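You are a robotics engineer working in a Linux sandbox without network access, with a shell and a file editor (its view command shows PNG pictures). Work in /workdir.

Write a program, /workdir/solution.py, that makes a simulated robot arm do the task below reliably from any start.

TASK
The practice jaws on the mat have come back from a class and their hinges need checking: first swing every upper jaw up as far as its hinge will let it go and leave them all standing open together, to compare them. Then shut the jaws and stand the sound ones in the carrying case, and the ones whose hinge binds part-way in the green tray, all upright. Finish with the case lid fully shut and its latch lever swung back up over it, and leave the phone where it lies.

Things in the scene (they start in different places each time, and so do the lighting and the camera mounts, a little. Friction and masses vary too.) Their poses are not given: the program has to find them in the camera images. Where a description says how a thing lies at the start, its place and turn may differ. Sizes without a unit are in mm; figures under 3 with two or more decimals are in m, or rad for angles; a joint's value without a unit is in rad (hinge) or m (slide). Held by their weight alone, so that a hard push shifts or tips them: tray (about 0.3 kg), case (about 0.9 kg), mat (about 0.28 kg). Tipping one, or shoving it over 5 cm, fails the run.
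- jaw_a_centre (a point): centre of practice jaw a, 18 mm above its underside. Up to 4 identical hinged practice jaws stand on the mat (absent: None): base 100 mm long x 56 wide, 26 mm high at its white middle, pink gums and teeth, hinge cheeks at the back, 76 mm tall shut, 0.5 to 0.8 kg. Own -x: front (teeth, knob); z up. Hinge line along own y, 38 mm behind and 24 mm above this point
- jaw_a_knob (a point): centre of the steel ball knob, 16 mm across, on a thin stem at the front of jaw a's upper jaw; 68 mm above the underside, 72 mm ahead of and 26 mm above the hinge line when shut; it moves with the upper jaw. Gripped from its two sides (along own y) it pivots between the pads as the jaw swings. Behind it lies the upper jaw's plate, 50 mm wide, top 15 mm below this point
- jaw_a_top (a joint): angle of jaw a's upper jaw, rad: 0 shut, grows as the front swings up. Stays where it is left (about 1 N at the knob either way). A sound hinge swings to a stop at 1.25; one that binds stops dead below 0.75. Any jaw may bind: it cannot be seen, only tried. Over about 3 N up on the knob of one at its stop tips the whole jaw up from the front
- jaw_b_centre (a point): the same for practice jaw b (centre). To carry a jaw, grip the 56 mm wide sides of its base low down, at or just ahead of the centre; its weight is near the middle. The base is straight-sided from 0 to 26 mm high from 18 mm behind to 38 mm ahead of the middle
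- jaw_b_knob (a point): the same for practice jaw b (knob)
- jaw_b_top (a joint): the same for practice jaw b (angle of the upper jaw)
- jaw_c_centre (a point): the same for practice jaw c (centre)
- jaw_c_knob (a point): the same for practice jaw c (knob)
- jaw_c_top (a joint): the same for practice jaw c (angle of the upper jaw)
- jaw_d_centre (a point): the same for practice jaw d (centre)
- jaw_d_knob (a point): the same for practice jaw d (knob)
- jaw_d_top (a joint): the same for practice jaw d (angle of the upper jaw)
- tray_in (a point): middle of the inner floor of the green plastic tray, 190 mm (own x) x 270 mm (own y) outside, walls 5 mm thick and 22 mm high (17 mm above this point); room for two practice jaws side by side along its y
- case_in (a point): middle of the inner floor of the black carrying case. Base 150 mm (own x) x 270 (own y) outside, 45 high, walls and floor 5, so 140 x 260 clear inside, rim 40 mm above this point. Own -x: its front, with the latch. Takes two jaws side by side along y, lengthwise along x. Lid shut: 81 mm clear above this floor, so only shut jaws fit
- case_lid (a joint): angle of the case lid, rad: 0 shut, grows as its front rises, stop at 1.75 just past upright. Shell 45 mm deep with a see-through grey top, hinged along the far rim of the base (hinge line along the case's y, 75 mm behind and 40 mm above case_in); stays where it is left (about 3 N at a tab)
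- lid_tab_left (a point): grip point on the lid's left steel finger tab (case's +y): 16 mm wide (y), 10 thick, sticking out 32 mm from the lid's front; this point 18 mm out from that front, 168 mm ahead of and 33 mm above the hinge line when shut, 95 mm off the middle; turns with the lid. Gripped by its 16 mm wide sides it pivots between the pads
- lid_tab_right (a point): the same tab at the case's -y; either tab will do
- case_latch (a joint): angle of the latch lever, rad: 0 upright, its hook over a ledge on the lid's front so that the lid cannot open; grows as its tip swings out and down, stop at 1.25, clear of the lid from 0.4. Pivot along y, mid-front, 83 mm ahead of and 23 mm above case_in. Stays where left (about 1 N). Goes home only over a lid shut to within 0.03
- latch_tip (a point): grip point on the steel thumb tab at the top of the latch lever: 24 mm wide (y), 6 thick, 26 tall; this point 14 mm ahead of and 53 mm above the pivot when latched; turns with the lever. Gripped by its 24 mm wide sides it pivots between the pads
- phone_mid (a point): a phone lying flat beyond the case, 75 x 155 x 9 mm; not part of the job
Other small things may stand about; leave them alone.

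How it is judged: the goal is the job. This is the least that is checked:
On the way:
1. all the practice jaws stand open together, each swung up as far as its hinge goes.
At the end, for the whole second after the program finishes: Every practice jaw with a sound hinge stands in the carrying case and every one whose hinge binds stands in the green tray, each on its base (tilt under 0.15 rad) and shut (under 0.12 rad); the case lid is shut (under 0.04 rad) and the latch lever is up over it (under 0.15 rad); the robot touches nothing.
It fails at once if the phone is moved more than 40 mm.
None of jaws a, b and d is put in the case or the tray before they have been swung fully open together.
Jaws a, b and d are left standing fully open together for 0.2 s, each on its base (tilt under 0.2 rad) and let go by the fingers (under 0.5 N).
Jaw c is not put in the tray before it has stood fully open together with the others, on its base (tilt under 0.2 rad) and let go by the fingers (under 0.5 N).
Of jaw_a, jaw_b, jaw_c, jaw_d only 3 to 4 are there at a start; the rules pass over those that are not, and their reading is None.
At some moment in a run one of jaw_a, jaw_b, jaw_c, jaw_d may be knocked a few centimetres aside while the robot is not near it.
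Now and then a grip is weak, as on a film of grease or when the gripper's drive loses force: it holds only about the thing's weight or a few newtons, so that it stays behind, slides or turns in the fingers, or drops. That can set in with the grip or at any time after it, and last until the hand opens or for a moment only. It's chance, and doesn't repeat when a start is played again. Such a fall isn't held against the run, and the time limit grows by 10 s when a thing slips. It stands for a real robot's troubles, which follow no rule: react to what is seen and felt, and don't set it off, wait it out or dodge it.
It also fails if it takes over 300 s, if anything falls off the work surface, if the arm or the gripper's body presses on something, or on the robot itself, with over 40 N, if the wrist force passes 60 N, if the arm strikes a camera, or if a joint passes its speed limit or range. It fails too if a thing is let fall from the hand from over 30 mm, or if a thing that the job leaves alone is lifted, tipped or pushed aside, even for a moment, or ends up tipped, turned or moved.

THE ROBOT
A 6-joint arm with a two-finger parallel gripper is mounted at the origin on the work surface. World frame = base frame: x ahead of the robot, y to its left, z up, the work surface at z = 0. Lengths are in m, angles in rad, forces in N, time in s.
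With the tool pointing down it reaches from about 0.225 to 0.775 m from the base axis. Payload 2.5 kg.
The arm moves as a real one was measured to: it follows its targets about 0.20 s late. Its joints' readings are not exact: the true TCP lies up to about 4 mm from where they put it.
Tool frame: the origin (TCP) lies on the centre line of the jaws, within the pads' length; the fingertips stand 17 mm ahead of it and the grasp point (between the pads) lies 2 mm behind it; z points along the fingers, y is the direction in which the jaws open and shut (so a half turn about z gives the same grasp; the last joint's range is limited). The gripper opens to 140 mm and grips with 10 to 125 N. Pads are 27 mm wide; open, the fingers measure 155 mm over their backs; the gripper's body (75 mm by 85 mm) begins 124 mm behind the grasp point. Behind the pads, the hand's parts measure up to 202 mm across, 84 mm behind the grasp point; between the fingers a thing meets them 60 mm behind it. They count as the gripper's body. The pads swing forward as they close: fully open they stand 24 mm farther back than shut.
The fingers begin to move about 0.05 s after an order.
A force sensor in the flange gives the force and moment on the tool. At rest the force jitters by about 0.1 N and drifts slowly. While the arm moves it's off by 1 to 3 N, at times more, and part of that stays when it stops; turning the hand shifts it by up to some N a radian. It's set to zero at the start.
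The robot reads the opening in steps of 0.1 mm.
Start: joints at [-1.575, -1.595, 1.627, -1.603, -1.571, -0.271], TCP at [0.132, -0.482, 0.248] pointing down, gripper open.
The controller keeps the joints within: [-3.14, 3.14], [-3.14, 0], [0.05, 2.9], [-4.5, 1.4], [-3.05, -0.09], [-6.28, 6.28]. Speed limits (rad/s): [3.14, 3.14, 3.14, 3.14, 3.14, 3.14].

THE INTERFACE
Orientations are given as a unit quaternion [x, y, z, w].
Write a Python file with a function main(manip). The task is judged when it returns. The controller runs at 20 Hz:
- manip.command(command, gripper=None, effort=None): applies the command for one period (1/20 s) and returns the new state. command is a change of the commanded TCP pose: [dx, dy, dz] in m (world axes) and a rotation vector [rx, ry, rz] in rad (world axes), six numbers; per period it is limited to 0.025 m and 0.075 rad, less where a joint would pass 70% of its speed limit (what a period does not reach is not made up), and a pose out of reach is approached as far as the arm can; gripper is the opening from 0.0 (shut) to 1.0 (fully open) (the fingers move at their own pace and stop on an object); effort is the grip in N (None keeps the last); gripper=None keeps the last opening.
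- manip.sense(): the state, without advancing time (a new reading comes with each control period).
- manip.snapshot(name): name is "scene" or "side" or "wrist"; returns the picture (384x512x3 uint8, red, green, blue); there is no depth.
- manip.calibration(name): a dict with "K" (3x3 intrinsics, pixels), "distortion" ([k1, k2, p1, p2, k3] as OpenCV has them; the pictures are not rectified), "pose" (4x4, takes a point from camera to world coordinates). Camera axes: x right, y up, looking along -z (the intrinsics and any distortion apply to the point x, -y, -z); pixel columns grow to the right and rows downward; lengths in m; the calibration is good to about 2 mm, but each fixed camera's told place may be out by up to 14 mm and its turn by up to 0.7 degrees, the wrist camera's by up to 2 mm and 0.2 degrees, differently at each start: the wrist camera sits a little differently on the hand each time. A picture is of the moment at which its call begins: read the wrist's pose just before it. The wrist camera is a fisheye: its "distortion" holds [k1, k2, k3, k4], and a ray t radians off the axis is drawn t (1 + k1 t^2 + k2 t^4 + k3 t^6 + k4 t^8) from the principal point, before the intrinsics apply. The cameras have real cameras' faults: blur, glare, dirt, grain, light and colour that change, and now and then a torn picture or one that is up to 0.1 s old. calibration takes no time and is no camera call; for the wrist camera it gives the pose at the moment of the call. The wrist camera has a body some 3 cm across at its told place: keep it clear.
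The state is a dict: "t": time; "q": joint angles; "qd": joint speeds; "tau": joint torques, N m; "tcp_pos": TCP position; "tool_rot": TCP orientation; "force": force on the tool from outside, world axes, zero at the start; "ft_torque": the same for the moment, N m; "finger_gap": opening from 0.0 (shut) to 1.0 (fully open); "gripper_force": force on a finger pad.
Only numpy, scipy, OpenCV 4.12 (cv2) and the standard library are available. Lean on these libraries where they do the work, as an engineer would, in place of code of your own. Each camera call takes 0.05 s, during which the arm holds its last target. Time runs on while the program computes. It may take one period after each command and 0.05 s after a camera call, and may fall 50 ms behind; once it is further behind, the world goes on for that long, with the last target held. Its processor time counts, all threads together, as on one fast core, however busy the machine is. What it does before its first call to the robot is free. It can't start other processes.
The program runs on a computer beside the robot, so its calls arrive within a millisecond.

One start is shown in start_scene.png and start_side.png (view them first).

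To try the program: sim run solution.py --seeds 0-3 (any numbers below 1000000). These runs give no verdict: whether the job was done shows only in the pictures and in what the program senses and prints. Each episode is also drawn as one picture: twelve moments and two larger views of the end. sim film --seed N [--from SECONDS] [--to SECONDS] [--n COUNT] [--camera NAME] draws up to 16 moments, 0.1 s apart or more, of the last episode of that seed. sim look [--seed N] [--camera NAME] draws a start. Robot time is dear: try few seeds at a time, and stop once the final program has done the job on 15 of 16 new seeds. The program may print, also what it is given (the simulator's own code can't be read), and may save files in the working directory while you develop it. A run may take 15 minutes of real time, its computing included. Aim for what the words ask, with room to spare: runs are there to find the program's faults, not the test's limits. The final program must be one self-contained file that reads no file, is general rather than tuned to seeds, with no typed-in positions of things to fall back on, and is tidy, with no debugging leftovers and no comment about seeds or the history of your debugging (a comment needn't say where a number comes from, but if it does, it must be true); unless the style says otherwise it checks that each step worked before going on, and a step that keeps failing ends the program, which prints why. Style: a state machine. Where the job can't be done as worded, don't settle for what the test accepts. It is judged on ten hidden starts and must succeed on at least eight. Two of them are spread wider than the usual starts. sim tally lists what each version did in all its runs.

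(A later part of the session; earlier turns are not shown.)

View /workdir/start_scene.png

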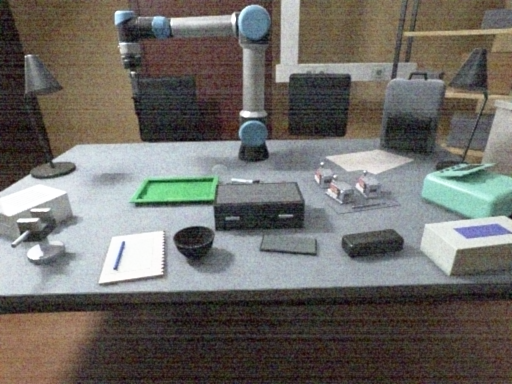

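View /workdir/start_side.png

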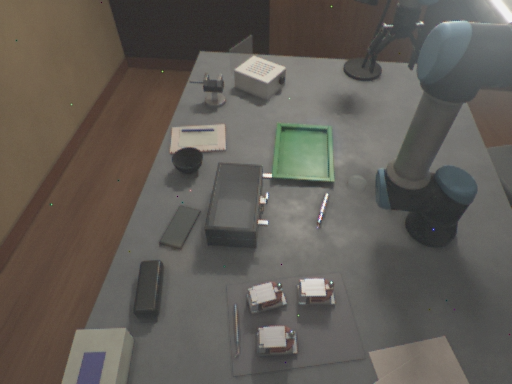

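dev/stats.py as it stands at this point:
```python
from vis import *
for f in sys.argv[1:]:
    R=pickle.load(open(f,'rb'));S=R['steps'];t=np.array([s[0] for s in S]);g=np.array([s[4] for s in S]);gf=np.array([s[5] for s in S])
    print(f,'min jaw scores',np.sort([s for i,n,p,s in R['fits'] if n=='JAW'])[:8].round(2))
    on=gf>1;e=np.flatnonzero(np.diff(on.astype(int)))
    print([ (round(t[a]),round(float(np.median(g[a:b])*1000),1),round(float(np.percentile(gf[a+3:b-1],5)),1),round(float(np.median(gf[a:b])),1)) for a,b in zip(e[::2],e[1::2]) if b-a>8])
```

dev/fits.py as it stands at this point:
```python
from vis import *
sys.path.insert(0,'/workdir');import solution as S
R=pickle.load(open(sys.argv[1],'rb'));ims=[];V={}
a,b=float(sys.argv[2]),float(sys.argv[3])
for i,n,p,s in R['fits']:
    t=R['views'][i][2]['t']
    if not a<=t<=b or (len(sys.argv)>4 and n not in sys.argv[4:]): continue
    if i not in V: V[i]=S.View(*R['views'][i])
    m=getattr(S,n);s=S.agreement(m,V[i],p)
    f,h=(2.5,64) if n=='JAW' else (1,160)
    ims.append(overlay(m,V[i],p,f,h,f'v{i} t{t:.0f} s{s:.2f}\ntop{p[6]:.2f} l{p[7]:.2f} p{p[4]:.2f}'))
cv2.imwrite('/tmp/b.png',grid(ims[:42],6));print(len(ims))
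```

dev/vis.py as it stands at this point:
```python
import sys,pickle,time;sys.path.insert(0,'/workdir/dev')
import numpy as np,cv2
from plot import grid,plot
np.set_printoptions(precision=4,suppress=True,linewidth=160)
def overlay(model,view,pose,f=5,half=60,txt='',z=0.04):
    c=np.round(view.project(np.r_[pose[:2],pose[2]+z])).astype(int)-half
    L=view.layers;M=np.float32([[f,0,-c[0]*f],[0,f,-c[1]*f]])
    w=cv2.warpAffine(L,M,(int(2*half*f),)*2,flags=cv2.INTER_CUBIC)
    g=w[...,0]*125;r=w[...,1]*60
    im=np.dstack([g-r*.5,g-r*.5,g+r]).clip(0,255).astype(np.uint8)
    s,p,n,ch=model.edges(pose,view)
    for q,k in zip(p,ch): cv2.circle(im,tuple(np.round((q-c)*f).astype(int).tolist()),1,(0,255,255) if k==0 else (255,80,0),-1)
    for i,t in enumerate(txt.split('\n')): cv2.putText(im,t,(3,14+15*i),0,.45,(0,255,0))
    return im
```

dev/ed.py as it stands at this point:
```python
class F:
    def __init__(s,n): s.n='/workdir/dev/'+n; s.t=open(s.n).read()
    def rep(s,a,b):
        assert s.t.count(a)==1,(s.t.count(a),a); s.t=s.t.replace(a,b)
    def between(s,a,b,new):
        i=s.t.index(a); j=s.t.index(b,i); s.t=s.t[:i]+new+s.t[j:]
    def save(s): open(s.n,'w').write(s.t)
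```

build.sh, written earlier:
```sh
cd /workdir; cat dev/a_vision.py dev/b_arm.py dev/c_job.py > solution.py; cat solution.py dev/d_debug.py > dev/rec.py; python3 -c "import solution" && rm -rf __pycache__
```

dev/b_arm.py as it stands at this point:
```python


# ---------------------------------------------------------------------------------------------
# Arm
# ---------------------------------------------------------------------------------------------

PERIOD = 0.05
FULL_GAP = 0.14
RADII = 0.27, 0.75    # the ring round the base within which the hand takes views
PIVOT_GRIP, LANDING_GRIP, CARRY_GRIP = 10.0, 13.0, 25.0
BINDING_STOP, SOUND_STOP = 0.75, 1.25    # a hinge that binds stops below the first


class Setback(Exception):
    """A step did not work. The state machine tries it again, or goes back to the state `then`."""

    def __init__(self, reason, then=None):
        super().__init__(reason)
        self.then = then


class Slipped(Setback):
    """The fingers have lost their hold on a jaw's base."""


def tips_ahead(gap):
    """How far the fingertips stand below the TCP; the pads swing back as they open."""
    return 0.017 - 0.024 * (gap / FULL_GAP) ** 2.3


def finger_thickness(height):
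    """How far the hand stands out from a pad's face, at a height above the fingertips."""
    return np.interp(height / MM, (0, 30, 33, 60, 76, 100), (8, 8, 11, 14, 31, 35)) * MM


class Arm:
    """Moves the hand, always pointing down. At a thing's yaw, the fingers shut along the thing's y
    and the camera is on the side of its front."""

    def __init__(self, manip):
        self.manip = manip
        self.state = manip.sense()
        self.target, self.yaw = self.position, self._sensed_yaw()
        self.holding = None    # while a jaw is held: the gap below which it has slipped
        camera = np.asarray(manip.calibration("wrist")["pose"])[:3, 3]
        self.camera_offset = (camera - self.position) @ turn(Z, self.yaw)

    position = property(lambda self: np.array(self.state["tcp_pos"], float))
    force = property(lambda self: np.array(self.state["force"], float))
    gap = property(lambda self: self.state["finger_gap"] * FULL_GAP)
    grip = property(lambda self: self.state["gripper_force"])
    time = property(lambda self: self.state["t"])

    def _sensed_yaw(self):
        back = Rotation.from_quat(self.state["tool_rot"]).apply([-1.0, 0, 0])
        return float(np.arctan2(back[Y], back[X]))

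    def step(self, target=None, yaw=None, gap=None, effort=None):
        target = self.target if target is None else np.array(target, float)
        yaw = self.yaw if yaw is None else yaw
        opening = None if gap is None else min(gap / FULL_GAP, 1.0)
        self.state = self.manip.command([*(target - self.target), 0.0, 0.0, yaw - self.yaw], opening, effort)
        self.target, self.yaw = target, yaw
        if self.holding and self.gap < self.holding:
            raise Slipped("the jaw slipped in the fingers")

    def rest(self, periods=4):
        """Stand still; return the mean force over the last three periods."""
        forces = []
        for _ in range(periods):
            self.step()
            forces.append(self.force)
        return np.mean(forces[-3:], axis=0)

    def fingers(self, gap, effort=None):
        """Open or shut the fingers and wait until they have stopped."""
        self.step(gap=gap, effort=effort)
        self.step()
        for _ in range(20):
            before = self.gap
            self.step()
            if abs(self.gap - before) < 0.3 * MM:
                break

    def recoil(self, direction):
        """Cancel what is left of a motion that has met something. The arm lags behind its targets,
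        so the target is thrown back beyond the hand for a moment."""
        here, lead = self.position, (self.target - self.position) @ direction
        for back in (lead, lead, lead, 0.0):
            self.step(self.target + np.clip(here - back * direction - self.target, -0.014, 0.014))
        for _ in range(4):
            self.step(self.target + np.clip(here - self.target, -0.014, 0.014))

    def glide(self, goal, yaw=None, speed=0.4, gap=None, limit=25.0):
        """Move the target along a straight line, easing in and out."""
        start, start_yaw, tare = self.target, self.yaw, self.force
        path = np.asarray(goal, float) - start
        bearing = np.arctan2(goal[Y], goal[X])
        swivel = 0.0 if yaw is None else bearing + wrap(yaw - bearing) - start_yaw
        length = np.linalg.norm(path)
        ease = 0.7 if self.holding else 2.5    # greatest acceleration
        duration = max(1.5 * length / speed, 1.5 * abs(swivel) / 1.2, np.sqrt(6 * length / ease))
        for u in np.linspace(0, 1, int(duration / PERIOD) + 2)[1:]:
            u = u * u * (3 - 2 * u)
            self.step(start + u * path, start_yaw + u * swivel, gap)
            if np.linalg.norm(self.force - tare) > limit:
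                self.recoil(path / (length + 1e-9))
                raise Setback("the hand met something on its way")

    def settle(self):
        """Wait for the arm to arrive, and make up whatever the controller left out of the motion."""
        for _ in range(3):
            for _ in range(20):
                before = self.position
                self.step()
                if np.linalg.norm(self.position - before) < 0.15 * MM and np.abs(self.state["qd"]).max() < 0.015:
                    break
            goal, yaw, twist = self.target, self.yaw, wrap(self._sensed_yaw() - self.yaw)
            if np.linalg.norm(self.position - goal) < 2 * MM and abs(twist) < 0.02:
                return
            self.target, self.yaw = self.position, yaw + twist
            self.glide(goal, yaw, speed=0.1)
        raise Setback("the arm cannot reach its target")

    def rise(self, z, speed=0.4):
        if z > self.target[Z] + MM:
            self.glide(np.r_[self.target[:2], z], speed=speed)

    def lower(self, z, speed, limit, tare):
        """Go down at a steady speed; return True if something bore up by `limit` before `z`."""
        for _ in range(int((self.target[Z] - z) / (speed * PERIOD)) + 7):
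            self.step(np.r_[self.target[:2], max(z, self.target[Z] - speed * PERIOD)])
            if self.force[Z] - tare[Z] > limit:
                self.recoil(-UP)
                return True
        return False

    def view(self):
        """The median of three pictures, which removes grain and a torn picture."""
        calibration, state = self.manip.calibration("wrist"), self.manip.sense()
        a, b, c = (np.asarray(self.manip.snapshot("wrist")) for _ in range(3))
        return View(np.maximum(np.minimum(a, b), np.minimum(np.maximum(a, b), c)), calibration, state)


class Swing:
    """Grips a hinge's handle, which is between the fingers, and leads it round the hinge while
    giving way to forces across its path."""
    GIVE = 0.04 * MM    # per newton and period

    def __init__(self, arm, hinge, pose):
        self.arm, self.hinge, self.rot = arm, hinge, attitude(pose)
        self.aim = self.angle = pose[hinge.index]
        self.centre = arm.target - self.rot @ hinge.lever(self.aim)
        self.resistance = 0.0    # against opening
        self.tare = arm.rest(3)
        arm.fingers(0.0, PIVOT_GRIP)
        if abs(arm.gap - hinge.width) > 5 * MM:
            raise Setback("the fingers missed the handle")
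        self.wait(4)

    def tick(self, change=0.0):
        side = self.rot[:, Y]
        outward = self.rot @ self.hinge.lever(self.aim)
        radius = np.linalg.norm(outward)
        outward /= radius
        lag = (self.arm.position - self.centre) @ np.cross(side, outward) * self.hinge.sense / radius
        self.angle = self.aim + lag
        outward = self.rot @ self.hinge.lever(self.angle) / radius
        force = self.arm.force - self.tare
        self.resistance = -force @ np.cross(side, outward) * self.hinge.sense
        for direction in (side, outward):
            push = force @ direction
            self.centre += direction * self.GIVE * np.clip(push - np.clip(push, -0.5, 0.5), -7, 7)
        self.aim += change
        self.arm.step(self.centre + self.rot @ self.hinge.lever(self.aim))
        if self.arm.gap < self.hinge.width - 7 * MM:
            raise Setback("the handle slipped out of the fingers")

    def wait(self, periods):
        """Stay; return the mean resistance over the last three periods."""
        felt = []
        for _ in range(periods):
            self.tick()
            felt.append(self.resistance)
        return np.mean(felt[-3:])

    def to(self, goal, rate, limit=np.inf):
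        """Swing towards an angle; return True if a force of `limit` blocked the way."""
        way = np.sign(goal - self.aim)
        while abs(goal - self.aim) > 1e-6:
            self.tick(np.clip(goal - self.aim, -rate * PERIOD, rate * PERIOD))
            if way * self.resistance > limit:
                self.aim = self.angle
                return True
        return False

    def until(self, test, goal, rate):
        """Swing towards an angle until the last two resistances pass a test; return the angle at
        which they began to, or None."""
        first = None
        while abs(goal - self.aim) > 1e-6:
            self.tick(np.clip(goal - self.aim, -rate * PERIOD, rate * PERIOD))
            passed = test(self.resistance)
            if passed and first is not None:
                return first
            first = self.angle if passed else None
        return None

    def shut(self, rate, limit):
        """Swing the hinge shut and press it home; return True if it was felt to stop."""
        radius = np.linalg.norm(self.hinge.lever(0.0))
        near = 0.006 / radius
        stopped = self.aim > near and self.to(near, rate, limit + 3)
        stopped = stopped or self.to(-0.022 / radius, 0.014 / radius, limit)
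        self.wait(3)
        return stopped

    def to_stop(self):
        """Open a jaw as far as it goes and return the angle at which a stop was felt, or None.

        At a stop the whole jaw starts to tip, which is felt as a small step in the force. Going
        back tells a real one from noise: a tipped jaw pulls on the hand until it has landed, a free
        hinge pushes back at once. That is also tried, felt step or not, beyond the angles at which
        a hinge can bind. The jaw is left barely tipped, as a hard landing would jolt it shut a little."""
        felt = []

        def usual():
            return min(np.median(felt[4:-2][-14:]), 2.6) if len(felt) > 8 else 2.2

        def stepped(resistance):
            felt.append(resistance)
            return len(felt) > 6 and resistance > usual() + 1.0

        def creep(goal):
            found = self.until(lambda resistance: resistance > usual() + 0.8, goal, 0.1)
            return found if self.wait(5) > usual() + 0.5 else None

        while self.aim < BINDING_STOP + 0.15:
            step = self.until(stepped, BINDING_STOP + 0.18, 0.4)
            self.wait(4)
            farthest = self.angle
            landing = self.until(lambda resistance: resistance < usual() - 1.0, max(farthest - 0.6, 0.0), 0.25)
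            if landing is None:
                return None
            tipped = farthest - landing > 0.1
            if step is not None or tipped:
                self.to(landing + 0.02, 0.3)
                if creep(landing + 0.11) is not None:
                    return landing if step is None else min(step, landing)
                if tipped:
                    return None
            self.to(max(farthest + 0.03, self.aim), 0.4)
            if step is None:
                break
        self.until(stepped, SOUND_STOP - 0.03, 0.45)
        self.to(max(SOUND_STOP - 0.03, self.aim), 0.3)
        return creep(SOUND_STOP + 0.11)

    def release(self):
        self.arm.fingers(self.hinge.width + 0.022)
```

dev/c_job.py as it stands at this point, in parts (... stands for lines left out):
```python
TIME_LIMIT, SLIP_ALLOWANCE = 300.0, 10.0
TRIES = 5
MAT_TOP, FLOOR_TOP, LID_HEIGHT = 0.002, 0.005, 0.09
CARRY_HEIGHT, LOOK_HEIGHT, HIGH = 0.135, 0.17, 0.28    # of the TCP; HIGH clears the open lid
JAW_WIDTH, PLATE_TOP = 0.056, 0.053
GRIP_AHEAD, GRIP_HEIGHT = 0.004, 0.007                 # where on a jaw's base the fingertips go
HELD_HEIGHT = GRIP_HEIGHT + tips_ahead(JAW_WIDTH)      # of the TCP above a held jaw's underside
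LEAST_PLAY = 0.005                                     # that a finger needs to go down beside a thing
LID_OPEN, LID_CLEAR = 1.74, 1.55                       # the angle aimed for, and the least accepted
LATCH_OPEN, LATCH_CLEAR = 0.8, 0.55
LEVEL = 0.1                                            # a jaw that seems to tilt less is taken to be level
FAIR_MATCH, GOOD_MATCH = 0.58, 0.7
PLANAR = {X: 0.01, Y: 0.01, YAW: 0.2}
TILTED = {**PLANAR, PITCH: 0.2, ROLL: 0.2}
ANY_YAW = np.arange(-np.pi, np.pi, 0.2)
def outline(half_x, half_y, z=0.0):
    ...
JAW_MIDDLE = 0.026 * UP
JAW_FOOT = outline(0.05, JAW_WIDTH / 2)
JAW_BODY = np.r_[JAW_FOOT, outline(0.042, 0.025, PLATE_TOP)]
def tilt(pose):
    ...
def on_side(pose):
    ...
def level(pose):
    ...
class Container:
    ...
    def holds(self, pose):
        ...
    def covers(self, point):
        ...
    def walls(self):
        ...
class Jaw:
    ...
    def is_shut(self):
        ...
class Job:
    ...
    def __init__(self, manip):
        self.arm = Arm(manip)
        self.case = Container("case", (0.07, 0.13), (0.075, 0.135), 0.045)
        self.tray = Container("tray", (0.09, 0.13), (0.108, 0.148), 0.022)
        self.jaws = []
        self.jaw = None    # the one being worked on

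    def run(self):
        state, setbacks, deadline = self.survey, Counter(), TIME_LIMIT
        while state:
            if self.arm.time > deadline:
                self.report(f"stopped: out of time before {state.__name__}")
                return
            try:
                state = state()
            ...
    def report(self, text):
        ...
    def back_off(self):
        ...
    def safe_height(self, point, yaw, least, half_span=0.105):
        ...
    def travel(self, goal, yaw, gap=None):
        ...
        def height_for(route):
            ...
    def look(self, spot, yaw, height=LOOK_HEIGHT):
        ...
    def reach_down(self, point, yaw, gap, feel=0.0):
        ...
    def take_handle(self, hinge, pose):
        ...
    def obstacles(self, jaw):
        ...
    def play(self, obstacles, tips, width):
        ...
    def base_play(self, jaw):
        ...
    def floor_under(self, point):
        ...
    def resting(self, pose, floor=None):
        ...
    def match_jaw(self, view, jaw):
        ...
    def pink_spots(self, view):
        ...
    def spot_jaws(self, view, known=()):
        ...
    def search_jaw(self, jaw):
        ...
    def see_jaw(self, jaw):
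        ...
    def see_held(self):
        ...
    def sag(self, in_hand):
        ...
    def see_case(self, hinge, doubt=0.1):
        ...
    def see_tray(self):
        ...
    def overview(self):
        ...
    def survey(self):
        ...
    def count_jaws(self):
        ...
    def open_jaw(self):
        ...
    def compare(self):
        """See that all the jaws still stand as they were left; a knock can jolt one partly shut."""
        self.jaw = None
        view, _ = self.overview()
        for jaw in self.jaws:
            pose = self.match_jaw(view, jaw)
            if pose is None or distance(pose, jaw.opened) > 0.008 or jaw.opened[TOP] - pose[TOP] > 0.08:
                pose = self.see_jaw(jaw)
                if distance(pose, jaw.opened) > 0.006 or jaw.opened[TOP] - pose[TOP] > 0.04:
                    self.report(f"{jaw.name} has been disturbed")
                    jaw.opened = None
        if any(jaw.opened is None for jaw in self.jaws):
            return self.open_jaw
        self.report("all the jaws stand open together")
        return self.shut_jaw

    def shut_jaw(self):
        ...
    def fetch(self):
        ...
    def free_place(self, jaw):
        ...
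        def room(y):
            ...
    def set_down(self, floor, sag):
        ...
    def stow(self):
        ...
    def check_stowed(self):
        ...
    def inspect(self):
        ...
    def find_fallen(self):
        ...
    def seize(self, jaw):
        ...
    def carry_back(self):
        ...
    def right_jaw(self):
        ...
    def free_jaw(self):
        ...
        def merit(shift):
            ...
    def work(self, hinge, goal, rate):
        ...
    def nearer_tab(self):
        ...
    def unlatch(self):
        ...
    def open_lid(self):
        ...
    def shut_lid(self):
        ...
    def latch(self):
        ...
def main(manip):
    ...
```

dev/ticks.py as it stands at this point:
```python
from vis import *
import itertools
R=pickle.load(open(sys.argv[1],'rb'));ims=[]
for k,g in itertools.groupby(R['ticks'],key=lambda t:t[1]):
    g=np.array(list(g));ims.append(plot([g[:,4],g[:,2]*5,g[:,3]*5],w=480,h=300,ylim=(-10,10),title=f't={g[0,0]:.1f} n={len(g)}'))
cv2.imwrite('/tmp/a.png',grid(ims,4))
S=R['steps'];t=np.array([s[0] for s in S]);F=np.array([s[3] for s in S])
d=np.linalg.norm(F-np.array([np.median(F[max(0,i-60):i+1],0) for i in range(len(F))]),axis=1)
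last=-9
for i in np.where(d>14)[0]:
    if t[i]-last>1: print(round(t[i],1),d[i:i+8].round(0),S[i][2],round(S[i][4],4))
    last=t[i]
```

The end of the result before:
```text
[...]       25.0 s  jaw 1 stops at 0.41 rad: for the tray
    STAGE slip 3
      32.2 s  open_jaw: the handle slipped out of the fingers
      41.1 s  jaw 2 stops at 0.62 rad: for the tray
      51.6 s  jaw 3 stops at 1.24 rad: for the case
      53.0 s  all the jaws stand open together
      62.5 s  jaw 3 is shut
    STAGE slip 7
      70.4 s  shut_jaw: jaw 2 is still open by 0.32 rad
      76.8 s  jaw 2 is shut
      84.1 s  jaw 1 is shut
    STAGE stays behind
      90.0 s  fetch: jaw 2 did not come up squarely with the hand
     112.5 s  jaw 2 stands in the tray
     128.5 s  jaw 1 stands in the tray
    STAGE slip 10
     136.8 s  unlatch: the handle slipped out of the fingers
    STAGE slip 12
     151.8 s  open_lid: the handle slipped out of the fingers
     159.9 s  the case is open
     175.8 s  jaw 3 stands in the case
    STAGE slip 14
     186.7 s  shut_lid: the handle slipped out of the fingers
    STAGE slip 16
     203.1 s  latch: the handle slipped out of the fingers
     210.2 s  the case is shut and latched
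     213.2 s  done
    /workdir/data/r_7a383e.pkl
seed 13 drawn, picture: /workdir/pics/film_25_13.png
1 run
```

```bash
cd /workdir; python3 dev/ticks.py data/r_1d71b8.pkl; python3 dev/stats.py data/r_1d71b8.pkl; python3 dev/fits.py data/r_1d71b8.pkl 10 55 JAW
```

View /tmp/a.png

```text
58.6 [16. 13.  7.  4.  1.  1.  1.  1.] [ 0.3905 -0.2591  0.0751] 0.0143
106.5 [21. 13.  2.  0.  0.  2.  4.  7.] [0.5105 0.2187 0.0255] 0.0548
137.7 [23. 16.  3.  0.  0.  4.  7.  9.] [ 0.5392 -0.0212  0.0274] 0.0547
150.4 [18. 23. 21.  9.  5.  3.  3.  3.] [0.4373 0.0048 0.0788] 0.0152
data/r_1d71b8.pkl min jaw scores [0.75 0.76 0.77 0.77 0.78 0.78 0.79 0.79]
[(17, 14.3, 10.6, 10.9), (27, 14.3, 10.9, 10.9), (34, 14.3, 10.8, 10.8), (45, 14.3, 10.5, 10.8), (57, 14.3, 10.9, 10.9), (64, 14.3, 10.8, 10.9), (72, 14.3, 10.9, 10.9), (81, 54.5, 27.4, 27.8), (97, 54.8, 26.0, 26.1), (113, 23.2, 12.2, 13.0), (120, 15.2, 11.8, 12.1), (131, 54.7, 26.8, 27.2), (145, 15.2, 13.3, 14.7), (157, 23.2, 11.7, 11.8)]
15
```

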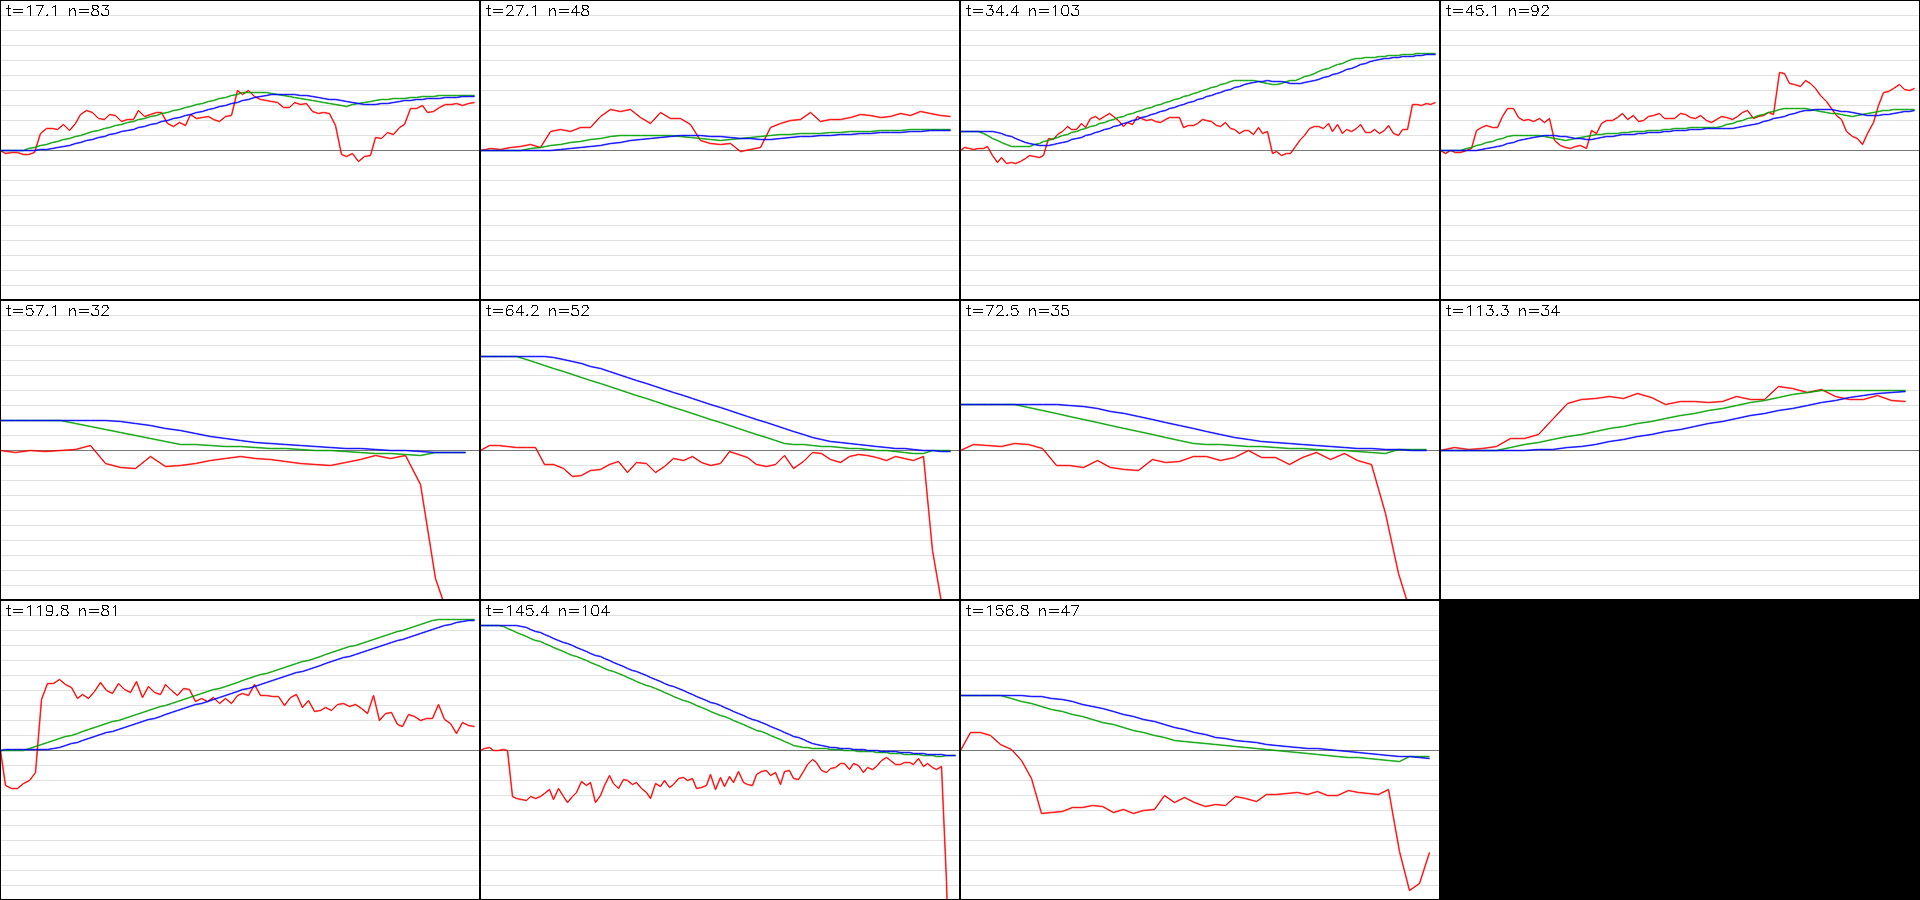

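```bash
cd /workdir; cat > dev/rev.py <<'E'
from vis import *
import itertools
rows=[]
for f in sys.argv[1:]:
    R=pickle.load(open(f,'rb'))
    for k,g in itertools.groupby(R['ticks'],key=lambda t:t[1]):
        g=np.array(list(g));aim,ang,res=g[:,2],g[:,3],g[:,4]
        if aim[0]>.1 or aim.max()>1.5 or g[0,0]>75: continue
        d=np.diff(aim)
        for i in range(8,len(d)):
            if d[i]<-1e-4 and abs(d[i-1])<1e-6:
                j=i+np.argmax(d[i:]>=0) ; k0=i-1
                while abs(d[k0])<1e-6:k0-=1
                rows.append((ang[i],ang[i]-ang[j-1],np.median(res[max(k0-18,10):max(k0-4,11)]),res[k0:i].mean(),res[j:j+4].min(),res[-3:].mean(),aim[-1]))
print('farthest back usual peak reversed final end')
for r in sorted(rows): print(np.round(r,3))
E
python3 dev/rev.py data/r_{875a0a,89ced4,947474,1e641e,67a4cb,780e8d,ce9a27,1d71b8,ab86e9,25e1fd}.pkl
```

```text
farthest back usual peak reversed final end
[ 0.173 -0.013  1.515  2.37  -0.074  2.325  0.271]
[ 0.173 -0.012  1.53   2.319  0.122  4.036  0.538]
[ 0.505  0.047  2.039  4.771 -0.04   4.614  0.488]
[ 0.506  0.112  2.4    5.092 -0.683  4.881  0.434]
[0.506 0.014 2.522 4.707 0.634 4.535 0.522]
[ 0.507  0.003  1.756  4.21  -0.15   3.626  0.534]
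[0.523 0.015 2.158 4.639 0.337 4.036 0.538]
[ 0.524  0.107  1.896  4.916 -0.317  4.076  0.467]
[0.525 0.022 1.886 4.188 0.433 3.72  0.533]
[ 0.526  0.11   1.928  4.721 -1.005  4.121  0.461]
[0.528 0.025 2.111 3.916 0.002 3.778 0.533]
[0.548 0.004 2.371 3.86  0.701 3.341 0.584]
[ 0.666  0.058  1.743  3.429 -1.071  2.765  0.648]
[ 0.666  0.061  2.129  4.629 -0.837  3.719  0.651]
[ 0.667  0.069  2.12   4.029 -0.486  3.091  0.648]
[ 0.688  0.049  2.013  3.438 -0.749  3.029  0.679]
[ 0.706  0.069  2.078  4.186 -0.336  3.61   0.681]
[ 0.706  0.057  2.047  4.267 -0.772  2.901  0.694]
[ 0.707  0.061  1.904  3.914 -0.672  2.978  0.691]
[ 0.707  0.06   2.027  3.835 -0.686  3.262  0.692]
[ 0.726  0.069  2.208  3.717 -0.797  3.106  0.732]
[ 0.906 -0.014  2.049  1.636 -0.174  3.168  1.255]
[ 0.906 -0.014  1.751  1.593 -0.381  3.287  1.255]
[ 0.906 -0.014  1.607  1.26  -0.64   2.647  1.255]
[ 0.906 -0.014  1.971  1.591  0.095  3.561  1.275]
[ 0.906 -0.013  2.261  1.863 -0.134  3.243  1.255]
[ 0.906 -0.013  1.777  1.502 -0.031  2.91   1.28 ]
[ 0.906 -0.013  2.026  2.322  0.137  4.107  1.28 ]
[ 0.906 -0.014  1.965  1.805 -0.353  3.377  1.285]
[ 0.906 -0.013  1.95   1.822 -0.145  3.519  1.285]
[ 0.907 -0.013  1.983  1.526 -0.111  3.773  1.295]
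[ 0.907  0.008  2.013  1.689 -0.089  3.443  1.29 ]
[ 0.907 -0.014  1.795  1.903 -0.388  3.5    1.295]
[ 0.907 -0.013  1.552  1.372 -0.484  3.134  1.3  ]
[ 0.907 -0.013  1.866  1.492 -0.166  3.334  1.295]
[ 0.907 -0.013  1.83   1.256 -0.077  2.853  1.3  ]
[ 0.907 -0.014  2.081  1.763 -0.061  3.202  1.305]
[ 0.907 -0.013  2.222  1.909  0.028  3.053  1.305]
```

```bash
cd /workdir; python3 - <<'E'
import sys;sys.path.insert(0,'dev')
from ed import F
f=F('b_arm.py')
f.rep("        self.resistance = 0.0    # against opening\n","        self.force, self.resistance = np.zeros(3), 0.0    # the latter against opening\n")
f.rep('''        force = self.arm.force - self.tare
        self.resistance = -force @''','''        self.force = self.arm.force - self.tare
        self.resistance = -self.force @''')
f.rep("push = force @ direction","push = self.force @ direction")
f.rep("Swing towards an angle until the last two resistances pass a test; return the angle at\n        which they began to, or None.","Swing towards an angle until a test holds twice running; return the angle at which it\n        began to, or None.")
f.rep("passed = test(self.resistance)","passed = test()")
f.between("        At a stop the whole jaw","    def release",'''        At a stop the whole jaw starts to tip about its heel, which is felt as a small step in the
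        force. The hand then goes back until the jaw has landed and creeps up to the stop again: that
        proves it, and leaves the jaw barely tipped (a hard landing would jolt it a little shut).
        Past the angles at which a hinge can bind the hand goes back even if no step was felt: a
        free hinge then pushes back at once, a tipped jaw does not."""
        felt = []

        def usual():
            if self.angle < 0.3 or len(felt) < 12:    # the friction in the pads is still building up
                return 2.2
            return np.clip(np.median(felt[8:-2][-14:]), 1.3, 2.6)

        def stepped():
            felt.append(self.resistance)
            return self.resistance > usual() + 1.0

        def landed():
            lever = self.rot @ (self.hinge.pivot + self.hinge.lever(self.angle) - JAW_HEEL)
            return -self.force @ np.cross(self.rot[:, Y], lever) / np.linalg.norm(lever) < usual() - 1.0

        def creep(goal):
            found = self.until(lambda: self.resistance > usual() + 0.8, goal, 0.1)
            return found if self.wait(5) > usual() + 0.5 else None

        while self.aim < BINDING_STOP + 0.15:
            step = self.until(stepped, BINDING_STOP + 0.18, 0.4)
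            if self.wait(5) < 2.7 and step is not None and self.aim < BINDING_STOP + 0.15:
                continue
            farthest = self.angle
            landing = self.until(landed, max(farthest - 0.6, 0.0), 0.25)
            if landing is None:
                return None
            tipped = farthest - landing > 0.1
            if step is not None or tipped:
                self.to(landing + 0.02, 0.3)
                if creep(landing + 0.11) is not None:
                    return landing if step is None else min(step, landing)
                if tipped:
                    return None
            self.to(max(farthest + 0.03, self.aim), 0.4)
        self.until(stepped, SOUND_STOP - 0.03, 0.45)
        self.to(max(SOUND_STOP - 0.03, self.aim), 0.3)
        return creep(SOUND_STOP + 0.11)

''')
f.rep("BINDING_STOP, SOUND_STOP =","JAW_HEEL = np.array([0.05, 0.0, 0.0])\nBINDING_STOP, SOUND_STOP =")
f.save()
f=F('c_job.py')
f.rep('''        self.jaw = None
        view, _ = self.overview()
''','''        self.jaw = None
        binding = [jaw for jaw in self.jaws if jaw.home is self.tray]
        if len(binding) > 2 and not self.tried_again:
            self.report("more jaws bind than the tray is meant for: trying them once more")
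            self.tried_again = True
            for jaw in binding:
                jaw.opened = None
            return self.open_jaw
        view, _ = self.overview()
''')
f.rep("        self.jaw = None    # the one being worked on\n","        self.jaw = None    # the one being worked on\n        self.tried_again = False\n")
f.save()
E
sh dev/build.sh
(cat dev/rec.py; echo "Job.fetch=lambda s:None") > dev/open.py
sim run dev/open.py --seeds 30,11,32,20 > /tmp/o1; cat /tmp/o1;  python3 dev/rev.py $(grep -o '/workdir/data/.*pkl' /tmp/o1)
python3 - $(grep -o '/workdir/data/.*pkl' /tmp/o1) <<'E'
import sys;sys.path.insert(0,'dev')
from vis import *
import itertools
ims=[]
for f in sys.argv[1:]:
  R=pickle.load(open(f,'rb'))
  for k,g in itertools.groupby(R['ticks'],key=lambda t:t[1]):
    g=np.array(list(g))
    if g[0,2]<.1: ims.append(plot([g[:,4],g[:,2]*5,g[:,3]*5],w=480,h=300,ylim=(-2,7),title=f't={g[0,0]:.1f} n={len(g)}'))
    else: print(round(g[0,3],3),round(g[0,3]-g[np.argmax(g[:,4]<-3),3],3),end=' | ')
  print()
cv2.imwrite('/tmp/a.png',grid(ims,4))
E
```

View /tmp/a.png

```text
seed 30: ran (68.88 s, 3.32 s of it while the program computed)
  peaks (forces smoothed over 0.04 s; joint_speed as a share of its limit): {'wrist_N': 14.47, 'joint_speed': 0.5}
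  printed:
      12.1 s  found the case, the tray and 3 jaws
      22.2 s  jaw 1 stops at 0.62 rad: for the tray
      33.0 s  jaw 2 stops at 1.25 rad: for the case
      42.3 s  jaw 3 stops at 0.43 rad: for the tray
      43.8 s  all the jaws stand open together
      51.6 s  jaw 3 is shut
      59.8 s  jaw 2 is shut
      67.3 s  jaw 1 is shut
      67.3 s  done
    /workdir/data/r_a90f63.pkl
seed 11: ran (89.23 s, 4.42 s of it while the program computed)
  peaks (forces smoothed over 0.04 s; joint_speed as a share of its limit): {'wrist_N': 15.44, 'joint_speed': 0.5}
  printed:
      12.4 s  found the case, the tray and 4 jaws
      22.5 s  jaw 1 stops at 0.62 rad: for the tray
      33.2 s  jaw 2 stops at 1.24 rad: for the case
      43.8 s  jaw 3 stops at 0.45 rad: for the tray
      54.5 s  jaw 4 stops at 1.24 rad: for the case
      56.0 s  all the jaws stand open together
      64.4 s  jaw 4 is shut
      71.7 s  jaw 3 is shut
      80.0 s  jaw 2 is shut
      87.6 s  jaw 1 is shut
      87.6 s  done
    /workdir/data/r_16df87.pkl
seed 32: ran (86.43 s, 4.58 s of it while the program computed)
  peaks (forces smoothed over 0.04 s; joint_speed as a share of its limit): {'wrist_N': 14.06, 'joint_speed': 0.5}
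  printed:
      10.1 s  found the case, the tray and 4 jaws
      20.2 s  jaw 1 stops at 0.45 rad: for the tray
      29.9 s  jaw 2 stops at 0.62 rad: for the tray
      40.4 s  jaw 3 stops at 1.25 rad: for the case
      51.8 s  jaw 4 stops at 1.24 rad: for the case
      53.4 s  all the jaws stand open together
      61.9 s  jaw 4 is shut
      70.0 s  jaw 3 is shut
      77.4 s  jaw 2 is shut
      84.8 s  jaw 1 is shut
      84.8 s  done
    /workdir/data/r_758c32.pkl
seed 20: ran (86.27 s, 4.17 s of it while the program computed)
  peaks (forces smoothed over 0.04 s; joint_speed as a share of its limit): {'wrist_N': 13.33, 'joint_speed': 0.5}
  printed:
      10.0 s  found the case, the tray and 4 jaws
      21.2 s  jaw 1 stops at 1.24 rad: for the case
      30.8 s  jaw 2 stops at 0.47 rad: for the tray
      41.5 s  jaw 3 stops at 1.24 rad: for the case
      51.7 s  jaw 4 stops at 0.61 rad: for the tray
      53.2 s  all the jaws stand open together
      61.0 s  jaw 4 is shut
      69.2 s  jaw 3 is shut
      76.5 s  jaw 2 is shut
      84.7 s  jaw 1 is shut
      84.7 s  done
    /workdir/data/r_315b5b.pkl
seed 11 drawn, picture: /workdir/pics/film_32_11.png
seed 20 drawn, picture: /workdir/pics/film_32_20.png
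seed 30 drawn, picture: /workdir/pics/film_32_30.png
seed 32 drawn, picture: /workdir/pics/film_32_32.png
4 run
farthest back usual peak reversed final end
[ 0.533  0.116  2.024  4.87  -0.569  4.408  0.467]
[ 0.535  0.129  2.278  4.909 -0.952  4.139  0.451]
[ 0.536  0.119  1.957  4.332 -0.434  4.204  0.462]
[ 0.537  0.132  2.109  4.043 -0.854  3.977  0.449]
[ 0.675  0.076  1.926  3.376 -1.005  3.316  0.649]
[ 0.676  0.077  2.113  3.42  -0.862  2.999  0.649]
[ 0.716  0.079  1.982  3.586 -0.5    2.957  0.737]
[ 0.736  0.079  1.842  3.376 -0.807  3.     0.712]
[ 0.914 -0.008  1.912  1.577  0.078  3.69   1.275]
[ 0.914 -0.007  2.042  1.918 -0.176  3.409  1.285]
[ 0.914 -0.007  1.927  1.776 -0.016  3.191  1.3  ]
[ 0.915 -0.007  1.297  1.231 -0.716  3.395  1.295]
[ 0.915 -0.008  2.281  2.091  0.045  3.504  1.3  ]
[ 0.915 -0.008  1.929  1.635 -0.131  3.006  1.305]
[ 0.915 -0.007  2.121  1.613 -0.152  3.082  1.305]
0.413 0.443 | 1.246 1.259 | 0.619 0.613 | 
1.237 1.257 | 0.466 0.446 | 1.241 1.261 | 0.623 0.616 | 
1.246 1.258 | 1.242 1.256 | 0.624 0.617 | 0.428 0.441 | 
0.606 0.599 | 1.242 1.261 | 0.462 0.445 | 1.243 1.257 |
```

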